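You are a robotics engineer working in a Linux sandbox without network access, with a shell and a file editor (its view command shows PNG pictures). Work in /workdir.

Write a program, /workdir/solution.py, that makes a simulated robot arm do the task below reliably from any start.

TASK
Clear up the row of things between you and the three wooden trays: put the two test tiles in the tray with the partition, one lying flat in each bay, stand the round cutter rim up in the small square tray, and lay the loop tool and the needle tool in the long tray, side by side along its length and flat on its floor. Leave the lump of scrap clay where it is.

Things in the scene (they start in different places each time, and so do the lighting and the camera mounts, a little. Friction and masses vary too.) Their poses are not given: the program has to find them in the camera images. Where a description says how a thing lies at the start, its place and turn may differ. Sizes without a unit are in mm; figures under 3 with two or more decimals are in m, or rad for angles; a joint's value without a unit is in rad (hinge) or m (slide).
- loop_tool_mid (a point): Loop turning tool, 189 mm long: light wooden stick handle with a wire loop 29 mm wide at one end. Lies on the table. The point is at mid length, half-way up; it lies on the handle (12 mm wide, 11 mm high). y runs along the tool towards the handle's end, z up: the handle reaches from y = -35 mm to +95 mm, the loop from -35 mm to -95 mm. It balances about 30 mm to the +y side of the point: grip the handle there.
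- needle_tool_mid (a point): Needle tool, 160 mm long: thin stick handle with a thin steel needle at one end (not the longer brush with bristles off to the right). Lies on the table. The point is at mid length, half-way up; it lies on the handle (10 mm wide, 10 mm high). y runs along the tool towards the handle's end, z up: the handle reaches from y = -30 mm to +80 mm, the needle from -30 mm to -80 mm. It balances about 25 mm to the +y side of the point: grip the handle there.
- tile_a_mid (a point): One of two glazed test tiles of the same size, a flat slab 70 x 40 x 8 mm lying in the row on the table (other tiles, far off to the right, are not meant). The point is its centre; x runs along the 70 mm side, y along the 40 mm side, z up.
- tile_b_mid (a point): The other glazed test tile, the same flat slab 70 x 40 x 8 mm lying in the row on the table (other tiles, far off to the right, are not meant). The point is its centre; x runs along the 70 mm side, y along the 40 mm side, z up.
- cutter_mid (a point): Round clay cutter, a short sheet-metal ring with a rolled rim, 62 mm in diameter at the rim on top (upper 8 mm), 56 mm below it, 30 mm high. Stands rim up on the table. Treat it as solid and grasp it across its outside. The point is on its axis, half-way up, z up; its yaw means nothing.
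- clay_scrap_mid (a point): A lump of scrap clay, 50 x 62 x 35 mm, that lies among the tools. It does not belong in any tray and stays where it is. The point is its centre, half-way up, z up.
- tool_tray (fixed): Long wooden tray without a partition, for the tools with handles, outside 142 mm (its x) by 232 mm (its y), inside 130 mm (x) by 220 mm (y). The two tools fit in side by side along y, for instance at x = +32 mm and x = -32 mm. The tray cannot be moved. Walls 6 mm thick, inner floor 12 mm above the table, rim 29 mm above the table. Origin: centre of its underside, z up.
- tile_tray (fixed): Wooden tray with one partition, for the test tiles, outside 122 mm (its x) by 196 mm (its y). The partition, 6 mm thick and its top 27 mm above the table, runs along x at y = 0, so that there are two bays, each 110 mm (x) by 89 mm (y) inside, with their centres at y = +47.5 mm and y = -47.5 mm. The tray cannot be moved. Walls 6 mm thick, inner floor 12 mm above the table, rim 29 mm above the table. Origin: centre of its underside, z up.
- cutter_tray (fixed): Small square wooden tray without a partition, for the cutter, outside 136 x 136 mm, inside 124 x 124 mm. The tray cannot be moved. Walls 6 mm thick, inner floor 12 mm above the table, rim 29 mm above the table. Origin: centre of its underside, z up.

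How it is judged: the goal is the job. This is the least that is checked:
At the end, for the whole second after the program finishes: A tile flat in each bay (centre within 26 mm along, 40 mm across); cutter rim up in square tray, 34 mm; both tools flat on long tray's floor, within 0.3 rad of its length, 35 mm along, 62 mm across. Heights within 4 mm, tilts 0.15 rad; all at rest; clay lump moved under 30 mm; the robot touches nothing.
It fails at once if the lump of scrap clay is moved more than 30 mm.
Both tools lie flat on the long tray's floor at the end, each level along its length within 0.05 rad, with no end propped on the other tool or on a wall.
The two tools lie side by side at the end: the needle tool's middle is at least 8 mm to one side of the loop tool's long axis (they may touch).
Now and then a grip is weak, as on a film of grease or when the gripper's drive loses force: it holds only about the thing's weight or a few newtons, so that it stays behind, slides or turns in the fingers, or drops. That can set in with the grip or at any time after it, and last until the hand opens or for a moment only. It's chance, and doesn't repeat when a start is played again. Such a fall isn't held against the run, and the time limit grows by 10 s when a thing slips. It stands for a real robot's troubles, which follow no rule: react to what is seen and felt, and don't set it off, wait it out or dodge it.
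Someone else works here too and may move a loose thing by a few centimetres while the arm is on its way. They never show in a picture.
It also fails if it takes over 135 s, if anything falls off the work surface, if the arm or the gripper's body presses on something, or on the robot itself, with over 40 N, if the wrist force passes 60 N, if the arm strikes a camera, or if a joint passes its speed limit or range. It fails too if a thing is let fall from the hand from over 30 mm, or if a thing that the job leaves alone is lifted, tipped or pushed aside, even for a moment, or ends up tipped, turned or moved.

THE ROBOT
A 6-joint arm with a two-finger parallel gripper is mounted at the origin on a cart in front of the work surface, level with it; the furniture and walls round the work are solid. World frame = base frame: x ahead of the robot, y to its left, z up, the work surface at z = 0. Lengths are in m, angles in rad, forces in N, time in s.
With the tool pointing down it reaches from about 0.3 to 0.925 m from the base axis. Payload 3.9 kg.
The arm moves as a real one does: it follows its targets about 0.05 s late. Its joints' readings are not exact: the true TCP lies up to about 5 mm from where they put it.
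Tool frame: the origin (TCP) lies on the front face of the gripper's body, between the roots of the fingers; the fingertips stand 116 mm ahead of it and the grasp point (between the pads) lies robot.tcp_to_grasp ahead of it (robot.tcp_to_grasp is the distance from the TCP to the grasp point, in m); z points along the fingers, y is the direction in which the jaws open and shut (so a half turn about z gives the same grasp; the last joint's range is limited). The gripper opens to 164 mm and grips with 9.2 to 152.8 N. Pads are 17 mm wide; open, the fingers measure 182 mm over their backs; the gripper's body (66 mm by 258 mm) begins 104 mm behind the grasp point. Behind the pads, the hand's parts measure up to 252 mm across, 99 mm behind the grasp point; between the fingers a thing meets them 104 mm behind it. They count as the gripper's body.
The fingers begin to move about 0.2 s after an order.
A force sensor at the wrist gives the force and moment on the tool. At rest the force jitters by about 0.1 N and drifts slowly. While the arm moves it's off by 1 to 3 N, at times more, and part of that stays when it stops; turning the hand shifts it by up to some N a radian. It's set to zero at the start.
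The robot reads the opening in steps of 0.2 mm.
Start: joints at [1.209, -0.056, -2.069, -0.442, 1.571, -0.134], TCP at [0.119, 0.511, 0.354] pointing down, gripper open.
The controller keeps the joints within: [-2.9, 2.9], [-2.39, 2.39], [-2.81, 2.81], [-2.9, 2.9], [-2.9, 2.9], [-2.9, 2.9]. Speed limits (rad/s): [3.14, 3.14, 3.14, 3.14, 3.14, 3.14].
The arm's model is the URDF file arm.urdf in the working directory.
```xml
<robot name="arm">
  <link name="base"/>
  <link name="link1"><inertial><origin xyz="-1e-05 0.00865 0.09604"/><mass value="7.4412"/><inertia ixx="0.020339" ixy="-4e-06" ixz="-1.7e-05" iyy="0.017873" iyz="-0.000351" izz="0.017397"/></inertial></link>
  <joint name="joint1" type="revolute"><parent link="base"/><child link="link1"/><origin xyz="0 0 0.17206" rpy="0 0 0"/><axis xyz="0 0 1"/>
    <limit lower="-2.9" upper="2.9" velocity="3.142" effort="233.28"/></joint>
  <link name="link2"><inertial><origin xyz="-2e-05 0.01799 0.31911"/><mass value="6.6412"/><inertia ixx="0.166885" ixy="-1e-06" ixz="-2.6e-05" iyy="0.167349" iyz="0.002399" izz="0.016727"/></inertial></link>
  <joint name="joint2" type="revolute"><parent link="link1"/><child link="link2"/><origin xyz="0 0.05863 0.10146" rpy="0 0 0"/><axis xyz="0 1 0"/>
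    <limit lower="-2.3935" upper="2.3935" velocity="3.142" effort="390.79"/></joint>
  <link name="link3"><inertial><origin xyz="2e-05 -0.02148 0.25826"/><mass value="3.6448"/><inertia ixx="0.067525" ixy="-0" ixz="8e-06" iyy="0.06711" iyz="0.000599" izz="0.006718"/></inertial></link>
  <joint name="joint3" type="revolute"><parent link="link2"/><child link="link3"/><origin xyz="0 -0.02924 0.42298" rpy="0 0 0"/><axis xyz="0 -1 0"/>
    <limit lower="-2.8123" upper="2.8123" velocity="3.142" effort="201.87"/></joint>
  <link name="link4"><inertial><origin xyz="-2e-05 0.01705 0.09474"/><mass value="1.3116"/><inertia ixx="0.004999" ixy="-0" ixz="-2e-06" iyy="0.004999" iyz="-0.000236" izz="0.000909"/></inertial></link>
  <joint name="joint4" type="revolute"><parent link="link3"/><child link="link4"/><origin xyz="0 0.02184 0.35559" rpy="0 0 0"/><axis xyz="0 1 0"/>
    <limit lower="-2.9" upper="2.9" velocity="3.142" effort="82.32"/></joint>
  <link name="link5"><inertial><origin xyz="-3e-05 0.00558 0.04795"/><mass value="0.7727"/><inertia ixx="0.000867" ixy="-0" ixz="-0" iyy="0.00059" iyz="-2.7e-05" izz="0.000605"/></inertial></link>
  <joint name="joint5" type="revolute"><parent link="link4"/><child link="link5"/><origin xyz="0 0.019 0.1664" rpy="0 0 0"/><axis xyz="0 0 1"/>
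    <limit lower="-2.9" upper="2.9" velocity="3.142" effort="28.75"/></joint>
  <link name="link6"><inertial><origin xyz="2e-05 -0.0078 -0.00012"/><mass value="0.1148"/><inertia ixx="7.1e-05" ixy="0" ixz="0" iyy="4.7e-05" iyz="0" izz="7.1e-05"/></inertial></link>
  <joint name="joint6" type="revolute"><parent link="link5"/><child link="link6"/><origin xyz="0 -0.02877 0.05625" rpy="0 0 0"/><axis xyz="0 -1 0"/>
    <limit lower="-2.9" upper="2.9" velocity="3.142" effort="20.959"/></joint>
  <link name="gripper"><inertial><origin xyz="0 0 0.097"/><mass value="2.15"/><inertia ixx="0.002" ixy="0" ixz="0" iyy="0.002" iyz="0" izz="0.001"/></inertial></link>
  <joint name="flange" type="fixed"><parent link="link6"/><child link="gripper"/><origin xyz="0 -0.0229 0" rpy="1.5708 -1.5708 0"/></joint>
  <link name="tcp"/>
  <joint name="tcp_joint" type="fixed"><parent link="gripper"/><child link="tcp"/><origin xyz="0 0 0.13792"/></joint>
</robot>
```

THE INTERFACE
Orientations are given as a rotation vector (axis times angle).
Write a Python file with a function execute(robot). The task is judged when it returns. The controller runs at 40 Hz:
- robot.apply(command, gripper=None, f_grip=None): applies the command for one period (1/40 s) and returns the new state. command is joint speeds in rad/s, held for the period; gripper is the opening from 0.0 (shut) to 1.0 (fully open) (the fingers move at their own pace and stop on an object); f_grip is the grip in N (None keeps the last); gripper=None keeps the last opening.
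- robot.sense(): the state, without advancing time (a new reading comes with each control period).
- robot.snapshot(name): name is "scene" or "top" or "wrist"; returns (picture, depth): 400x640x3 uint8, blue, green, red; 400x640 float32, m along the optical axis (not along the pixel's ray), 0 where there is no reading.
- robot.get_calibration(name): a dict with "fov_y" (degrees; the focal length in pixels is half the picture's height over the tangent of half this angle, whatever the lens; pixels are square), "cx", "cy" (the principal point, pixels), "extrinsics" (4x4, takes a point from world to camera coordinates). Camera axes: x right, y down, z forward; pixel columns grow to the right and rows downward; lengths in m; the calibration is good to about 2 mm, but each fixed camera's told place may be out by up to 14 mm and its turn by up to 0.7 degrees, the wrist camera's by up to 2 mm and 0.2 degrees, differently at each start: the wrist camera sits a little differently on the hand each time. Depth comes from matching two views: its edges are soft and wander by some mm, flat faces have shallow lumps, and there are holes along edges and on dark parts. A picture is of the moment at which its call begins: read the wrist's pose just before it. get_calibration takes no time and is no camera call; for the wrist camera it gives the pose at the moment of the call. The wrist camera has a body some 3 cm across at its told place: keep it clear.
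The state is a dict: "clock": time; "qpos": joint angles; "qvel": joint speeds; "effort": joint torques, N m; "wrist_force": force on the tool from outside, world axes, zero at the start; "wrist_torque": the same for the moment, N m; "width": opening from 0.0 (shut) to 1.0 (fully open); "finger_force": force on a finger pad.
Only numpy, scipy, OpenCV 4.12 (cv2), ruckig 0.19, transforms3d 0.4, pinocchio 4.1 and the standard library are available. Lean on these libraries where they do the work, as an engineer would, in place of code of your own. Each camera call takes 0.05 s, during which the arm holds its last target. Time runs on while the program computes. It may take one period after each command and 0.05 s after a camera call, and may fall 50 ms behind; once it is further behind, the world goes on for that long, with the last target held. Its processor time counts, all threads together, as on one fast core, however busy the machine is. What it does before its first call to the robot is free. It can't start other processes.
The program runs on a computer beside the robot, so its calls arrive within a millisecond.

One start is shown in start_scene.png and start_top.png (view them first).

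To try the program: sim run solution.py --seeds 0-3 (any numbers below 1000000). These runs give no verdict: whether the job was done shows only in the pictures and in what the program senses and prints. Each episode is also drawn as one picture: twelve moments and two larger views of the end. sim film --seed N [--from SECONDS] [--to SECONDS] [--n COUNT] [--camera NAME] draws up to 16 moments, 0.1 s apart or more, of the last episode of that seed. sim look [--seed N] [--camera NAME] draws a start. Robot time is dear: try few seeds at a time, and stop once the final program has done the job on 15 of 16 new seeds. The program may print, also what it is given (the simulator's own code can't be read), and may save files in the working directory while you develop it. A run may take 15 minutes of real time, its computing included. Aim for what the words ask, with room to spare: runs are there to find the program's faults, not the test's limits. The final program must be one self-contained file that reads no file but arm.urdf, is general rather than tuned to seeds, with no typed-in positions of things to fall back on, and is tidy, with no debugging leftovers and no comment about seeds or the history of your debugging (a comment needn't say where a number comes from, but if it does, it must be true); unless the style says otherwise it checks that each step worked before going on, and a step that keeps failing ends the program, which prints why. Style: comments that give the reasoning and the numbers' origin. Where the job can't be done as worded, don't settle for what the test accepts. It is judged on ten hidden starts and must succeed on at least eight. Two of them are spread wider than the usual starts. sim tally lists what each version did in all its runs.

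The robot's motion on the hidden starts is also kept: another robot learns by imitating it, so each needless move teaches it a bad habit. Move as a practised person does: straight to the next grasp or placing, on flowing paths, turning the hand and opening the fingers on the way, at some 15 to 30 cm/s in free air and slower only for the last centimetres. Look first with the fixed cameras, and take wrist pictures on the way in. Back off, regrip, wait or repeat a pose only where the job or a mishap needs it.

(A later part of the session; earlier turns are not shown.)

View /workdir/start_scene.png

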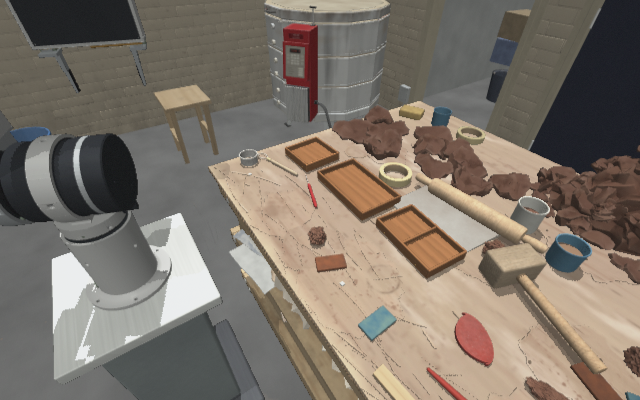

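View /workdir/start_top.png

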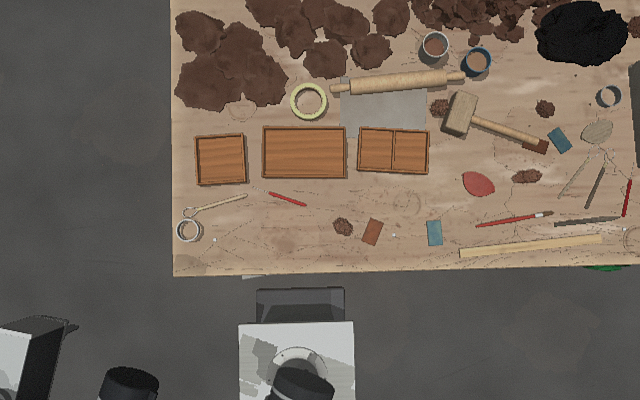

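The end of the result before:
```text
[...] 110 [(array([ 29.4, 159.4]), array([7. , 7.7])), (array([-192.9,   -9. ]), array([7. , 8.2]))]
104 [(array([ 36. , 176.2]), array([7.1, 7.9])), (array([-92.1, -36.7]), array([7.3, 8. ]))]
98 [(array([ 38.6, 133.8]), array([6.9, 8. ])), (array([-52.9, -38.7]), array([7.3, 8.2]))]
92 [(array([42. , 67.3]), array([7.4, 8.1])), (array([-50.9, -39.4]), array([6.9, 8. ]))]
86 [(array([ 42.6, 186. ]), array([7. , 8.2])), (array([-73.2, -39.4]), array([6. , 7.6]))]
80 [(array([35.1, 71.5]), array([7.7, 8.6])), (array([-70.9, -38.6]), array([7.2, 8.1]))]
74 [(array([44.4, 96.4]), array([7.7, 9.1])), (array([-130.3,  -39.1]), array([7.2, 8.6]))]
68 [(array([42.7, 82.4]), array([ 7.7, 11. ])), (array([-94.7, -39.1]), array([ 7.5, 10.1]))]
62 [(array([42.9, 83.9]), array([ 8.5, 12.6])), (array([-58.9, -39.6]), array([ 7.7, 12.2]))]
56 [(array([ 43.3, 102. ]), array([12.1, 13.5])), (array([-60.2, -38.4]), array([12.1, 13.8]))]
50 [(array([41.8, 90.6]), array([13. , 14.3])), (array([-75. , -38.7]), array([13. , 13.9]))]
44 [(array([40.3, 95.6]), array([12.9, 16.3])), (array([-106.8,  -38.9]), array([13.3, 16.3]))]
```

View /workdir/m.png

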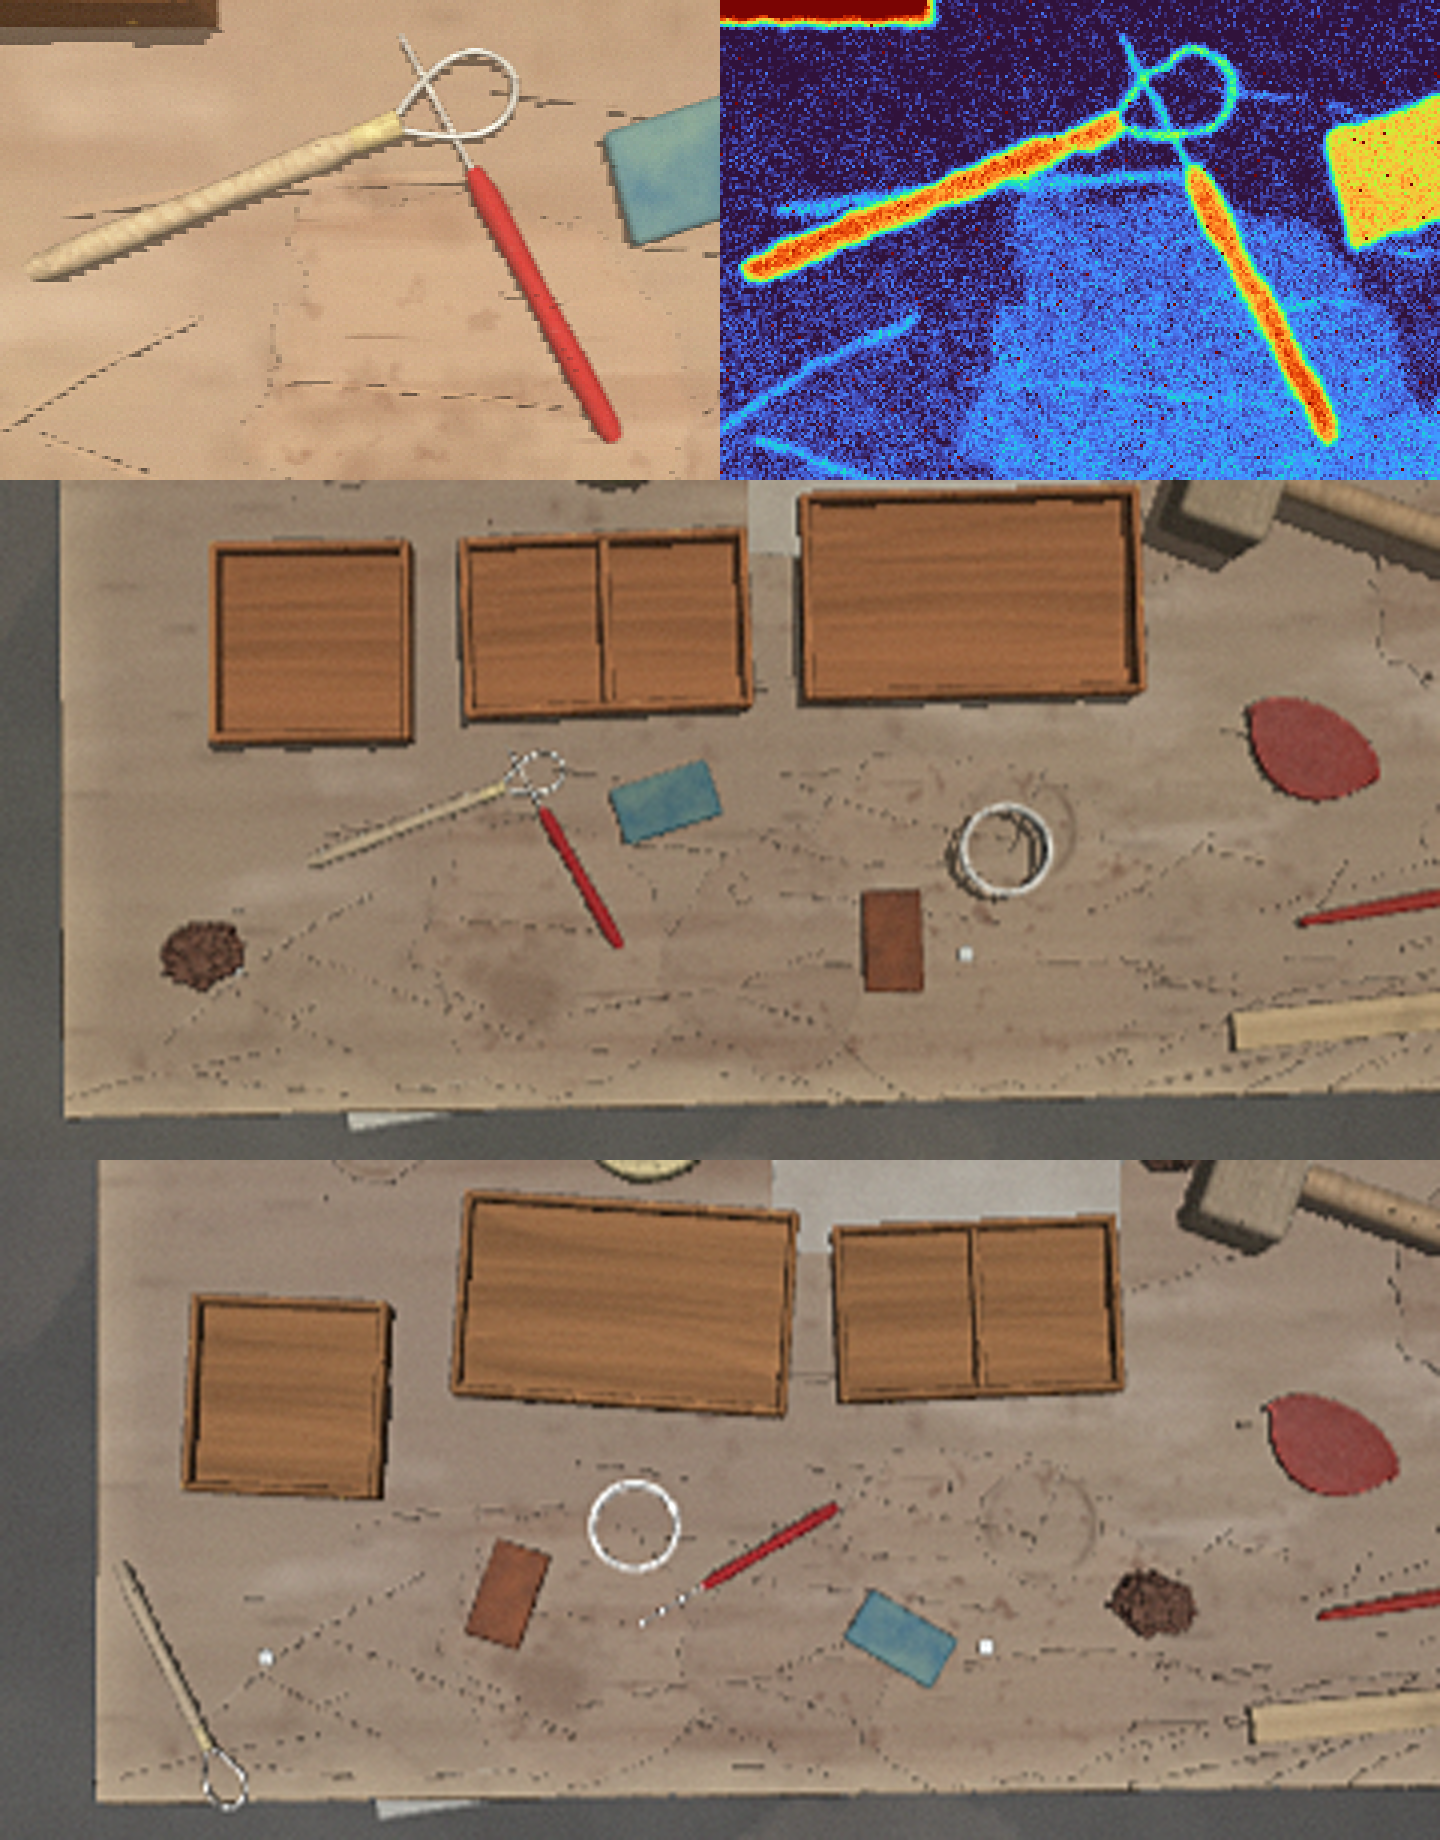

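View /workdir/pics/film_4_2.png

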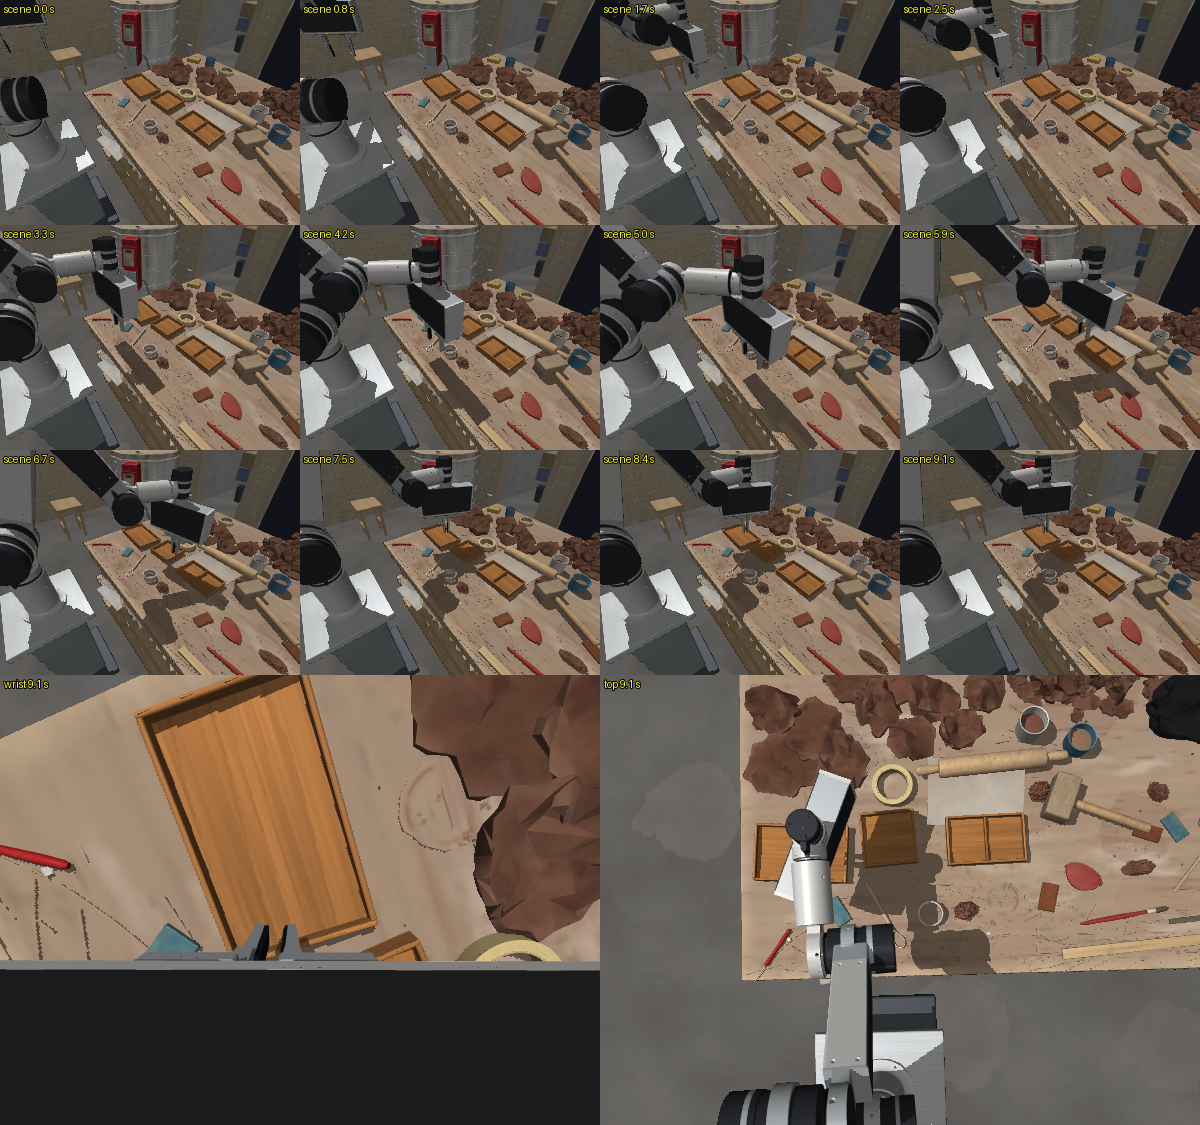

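```bash
cd /workdir; cat > still.py <<'E'
import pickle, time
def execute(robot):
    d={}
    for n in ('top','scene'):
        c=robot.get_calibration(n); d[n]=(robot.snapshot(n),c)
    pickle.dump(d,open(f'data/s_{time.time_ns()}.pkl','wb'))
E
sim run still.py --seeds 10-21 | tail -1; for s in $(seq 100 139); do sim look --seed $s --camera top >/dev/null; done
cat > v3.py <<'E'
import pickle,glob,cv2,numpy as np
from scipy import ndimage as ni
def cloud(dep,c):
    f=200/np.tan(np.radians(c['fov_y'])/2); v,u=np.mgrid[:400,:640]
    P=np.dstack([(u-c['cx'])/f*dep,(v-c['cy'])/f*dep,dep]); T=np.linalg.inv(c['extrinsics'])
    return P@T[:3,:3].T+T[:3,3]
rows=[]
for fn in sorted(glob.glob('data/s_*'))[:8]:
    (im,dep),c=pickle.load(open(fn,'rb'))['top']; z=cloud(dep,c)[...,2].astype('f4')
    s=np.s_[105:290,155:500]
    L=np.log(im.astype('f4')+1); y=(L[...,1]-.5*L[...,0]-.5*L[...,2])[s]; y=y-ni.median_filter(y,15)
    z=cv2.medianBlur(z,3)[s]; z=z-ni.median_filter(z,21)
    g=lambda a,k: cv2.cvtColor(np.clip(a/k*128+64,0,255).astype('u1'),8)
    rows.append(np.hstack([im[s],g(y,.06),g(z,.005),g(L[...,1][s]-ni.median_filter(L[...,1][s],15),.2)]))
cv2.imwrite('m.png',np.vstack(rows))
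im=[cv2.imread(f'pics/look_{i}.png')[100:290,150:500] for i in range(100,140)]
cv2.imwrite('m1.png',np.vstack([np.hstack(im[i:i+5]) for i in range(0,40,5)]))
E
python3 v3.py
```

View /workdir/m.png

View /workdir/m1.png

```text
12 run
[ WARN:0@4.599] global loadsave.cpp:275 findDecoder imread_('pics/look_100.png'): can't open/read file: check file path/integrity
Traceback (most recent call last):
  File "/workdir/v3.py", line 16, in <module>
    im=[cv2.imread(f'pics/look_{i}.png')[100:290,150:500] for i in range(100,140)]
        ~~~~~~~~~~~~~~~~~~~~~~~~~~~~~~~~^^^^^^^^^^^^^^^^^
TypeError: 'NoneType' object is not subscriptable
```

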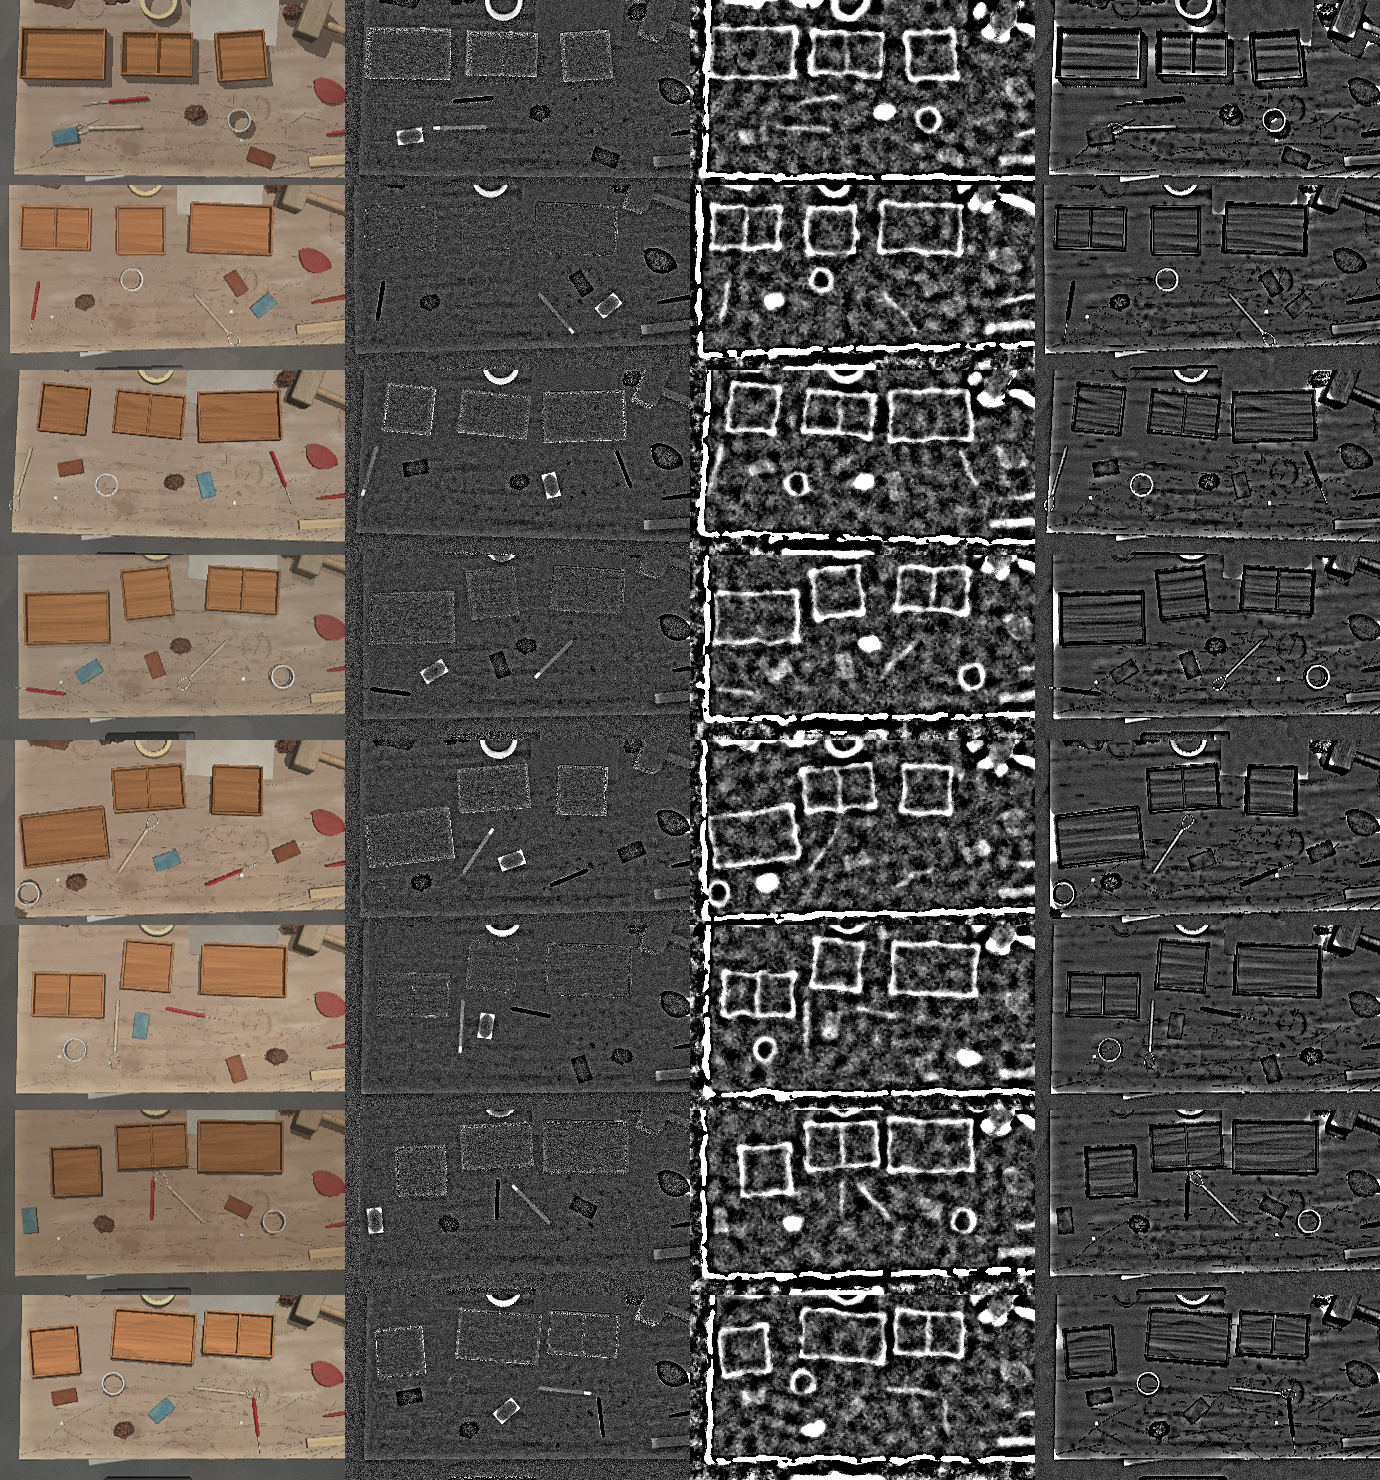

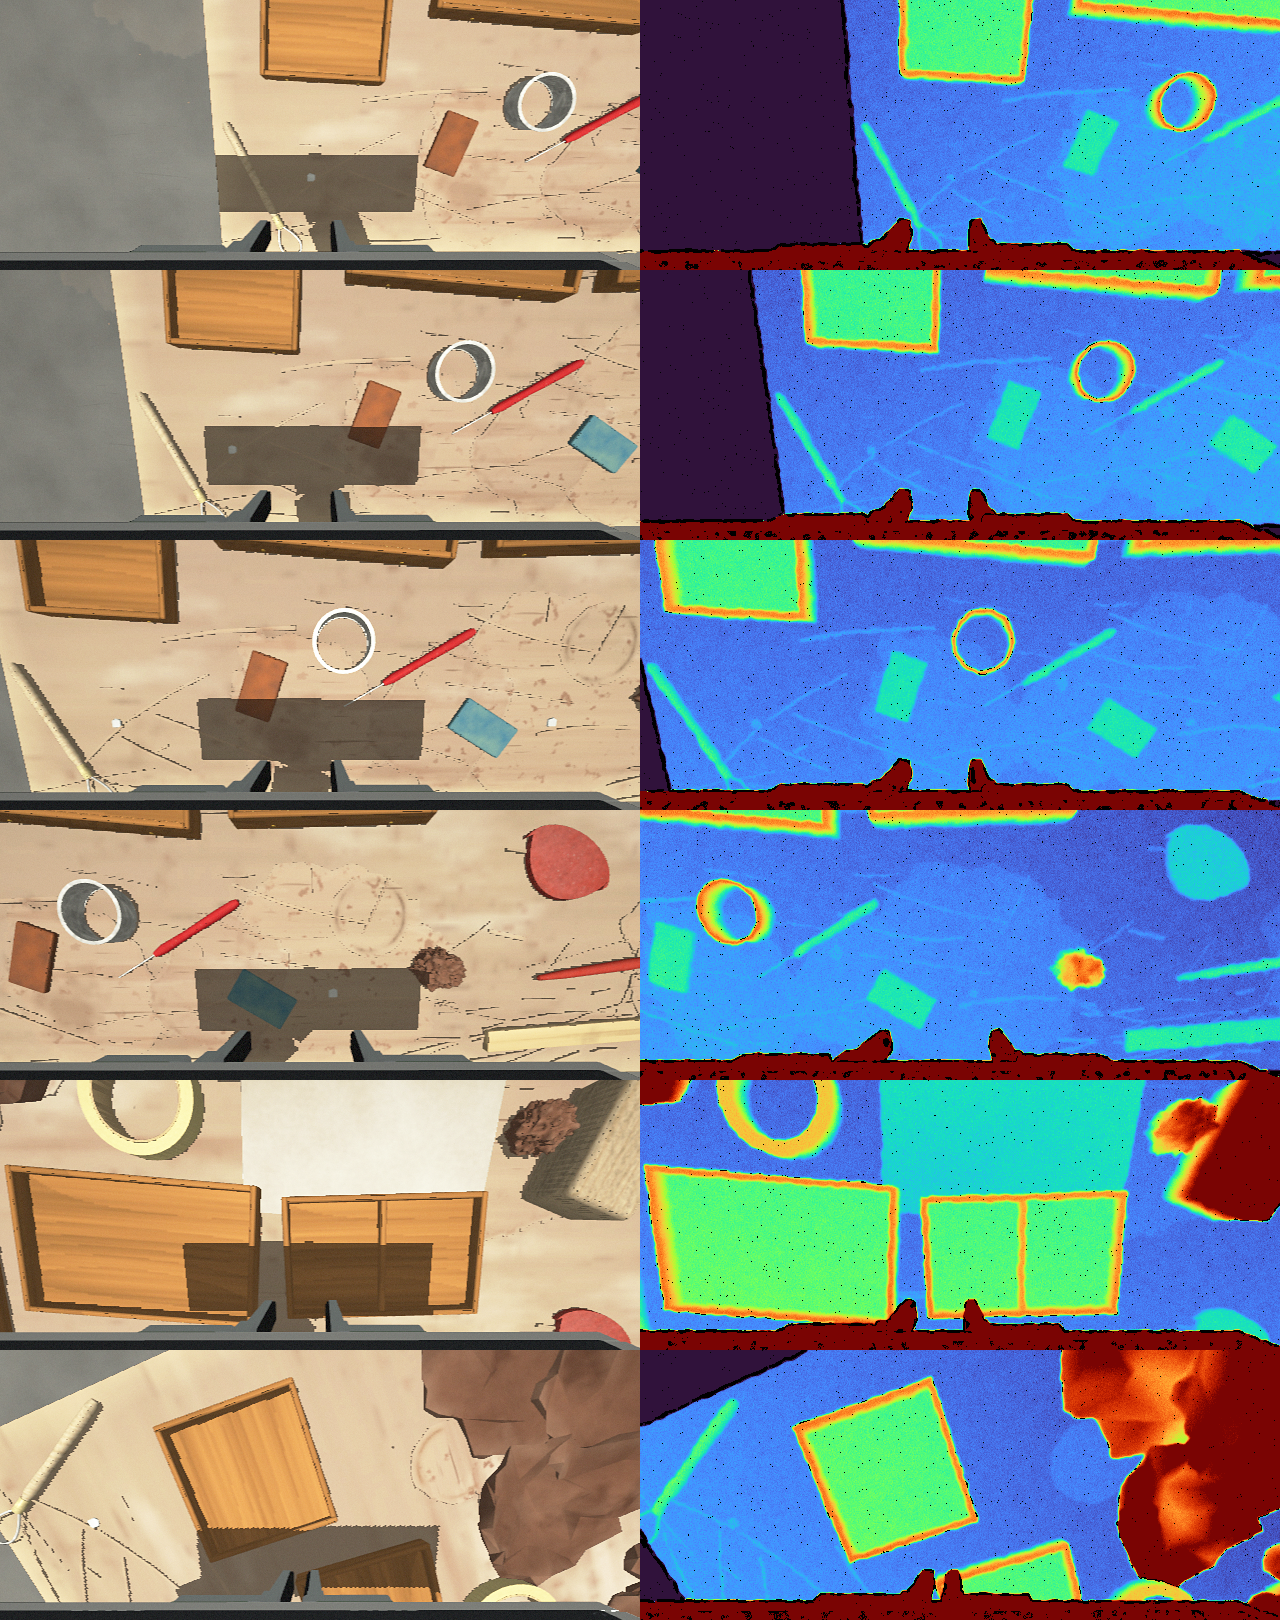

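```bash
cd /workdir; ls pics | tr '\n' ' '; cat > v4.py <<'E'
import pickle,glob,cv2,numpy as np,os
f=sorted(glob.glob('pics/look_*'),key=os.path.getmtime)[-40:]
im=[cv2.imread(i)[100:290,150:500] for i in f]
cv2.imwrite('m1.png',np.vstack([np.hstack(im[i:i+5]) for i in range(0,len(im)//5*5,5)]))
D=[pickle.load(open(fn,'rb')) for fn in sorted(glob.glob('data/f_*'))]
def st(im,pts):
    L=np.log(im.astype('f4')+1)
    for n,(u,v) in pts.items():
        p=L[v-1:v+2,u-1:u+2].reshape(-1,3).mean(0); print('  ',n,im[v,u],'rg %.2f gb %.2f'%(p[2]-p[1],p[1]-p[0]))
print('w1');st(D[0]['w'][2][0][0],dict(table=(420,150),shadow=(200,225),loop=(210,95),needle=(322,130),blue=(378,82),terra=(511,175),clay=(88,177),tray=(130,5),cutin=(580,110),rim=(600,146)))
print('w3');st(D[1]['w'][2][0][0],dict(table=(150,140),shadow=(330,200),loop=(45,170),needle=(430,117),blue=(482,187),terra=(265,130),terrash=(257,172),tray=(100,30),rim=(344,69)))
print('w3');st(D[1]['w'][4][0][0],dict(tray=(100,170),traysh=(210,190),wall=(25,170)))
print('w3');st(D[1]['w'][3][0][0],dict(bluesh=(262,188),cutin=(72,100),clay=(445,158),rib=(565,50)))
print('w3');st(D[1]['w'][0][0][0],dict(loopsh=(258,180),loop=(238,143),sh=(330,190)))
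print('t1');st(D[0]['top'][0][0],dict(table=(340,215),loop=(250,197),needle=(295,209),blue=(316,190),terra=(373,225),clay=(200,229),tray=(228,150),rib=(478,177)))
print('t3');st(D[1]['top'][0][0],dict(table=(240,225),loop=(192,232),needle=(343,206),blue=(375,229),terra=(277,219),clay=(438,221),tray=(222,170),rib=(482,181)))
E
python3 v4.py
```

View /workdir/m1.png

```text
film_4_1.png film_4_2.png film_4_3.png look_1.png look_10.png look_11.png look_12.png look_13.png look_14.png look_15.png look_16.png look_17.png look_18.png look_19.png look_2.png look_20.png look_21.png look_22.png look_23.png look_24.png look_25.png look_26.png look_27.png look_28.png look_29.png look_3.png look_30.png look_31.png look_32.png look_33.png look_34.png look_35.png look_36.png look_37.png look_38.png look_39.png look_4.png look_40.png look_41.png look_42.png look_43.png look_44.png look_45.png look_46.png look_5.png look_6.png look_7.png look_8.png look_9.png w1
   table [127 160 194] rg 0.19 gb 0.23
   shadow [ 71  89 111] rg 0.18 gb 0.23
   loop [162 209 232] rg 0.11 gb 0.24
   needle [ 69  74 220] rg 1.10 gb 0.13
   blue [152 149 113] rg -0.28 gb -0.02
   terra [ 69 104 166] rg 0.47 gb 0.42
   clay [ 74  99 146] rg 0.38 gb 0.30
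   tray [ 63 123 198] rg 0.48 gb 0.64
   cutin [160 179 188] rg 0.05 gb 0.11
   rim [203 224 230] rg 0.04 gb 0.10
w3
   table [174 205 227] rg 0.10 gb 0.18
   shadow [ 71  86 101] rg 0.16 gb 0.21
   loop [116 147 165] rg 0.11 gb 0.23
   needle [ 63  64 236] rg 1.34 gb 0.01
   blue [168 159 103] rg -0.42 gb -0.06
   terra [ 75 120 195] rg 0.50 gb 0.45
   terrash [32 48 78] rg 0.43 gb 0.46
   tray [ 77 136 197] rg 0.38 gb 0.60
   rim [255 255 255] rg 0.00 gb 0.00
w3
   tray [ 76 140 203] rg 0.37 gb 0.59
   traysh [ 41  71 104] rg 0.34 gb 0.56
   wall [36 63 91] rg 0.31 gb 0.55
w3
   bluesh [81 76 49] rg -0.40 gb -0.07
   cutin [82 91 90] rg 0.00 gb 0.07
   clay [ 73  98 140] rg 0.35 gb 0.29
   rib [ 87 100 197] rg 0.67 gb 0.14
w3
   loopsh [ 90 111 123] rg 0.10 gb 0.22
   loop [153 195 219] rg 0.11 gb 0.24
   sh [ 75  91 104] rg 0.13 gb 0.21
t1
   table [112 133 152] rg 0.14 gb 0.16
   loop [126 154 172] rg 0.12 gb 0.21
   needle [ 47  45 170] rg 1.25 gb -0.02
   blue [113 108  77] rg -0.32 gb -0.05
   terra [ 53  77 122] rg 0.49 gb 0.36
   clay [ 60  73 104] rg 0.35 gb 0.22
   tray [ 58  90 138] rg 0.42 gb 0.44
   rib [ 61  66 134] rg 0.66 gb 0.12
t3
   table [117 134 153] rg 0.14 gb 0.13
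   loop [37 41 48] rg 0.13 gb 0.15
   needle [ 46  43 166] rg 1.13 gb -0.03
   blue [135 122  85] rg -0.34 gb -0.10
   terra [ 63  84 130] rg 0.45 gb 0.31
   clay [58 66 89] rg 0.33 gb 0.18
   tray [ 57  91 131] rg 0.35 gb 0.41
   rib [ 67  73 136] rg 0.63 gb 0.07
```

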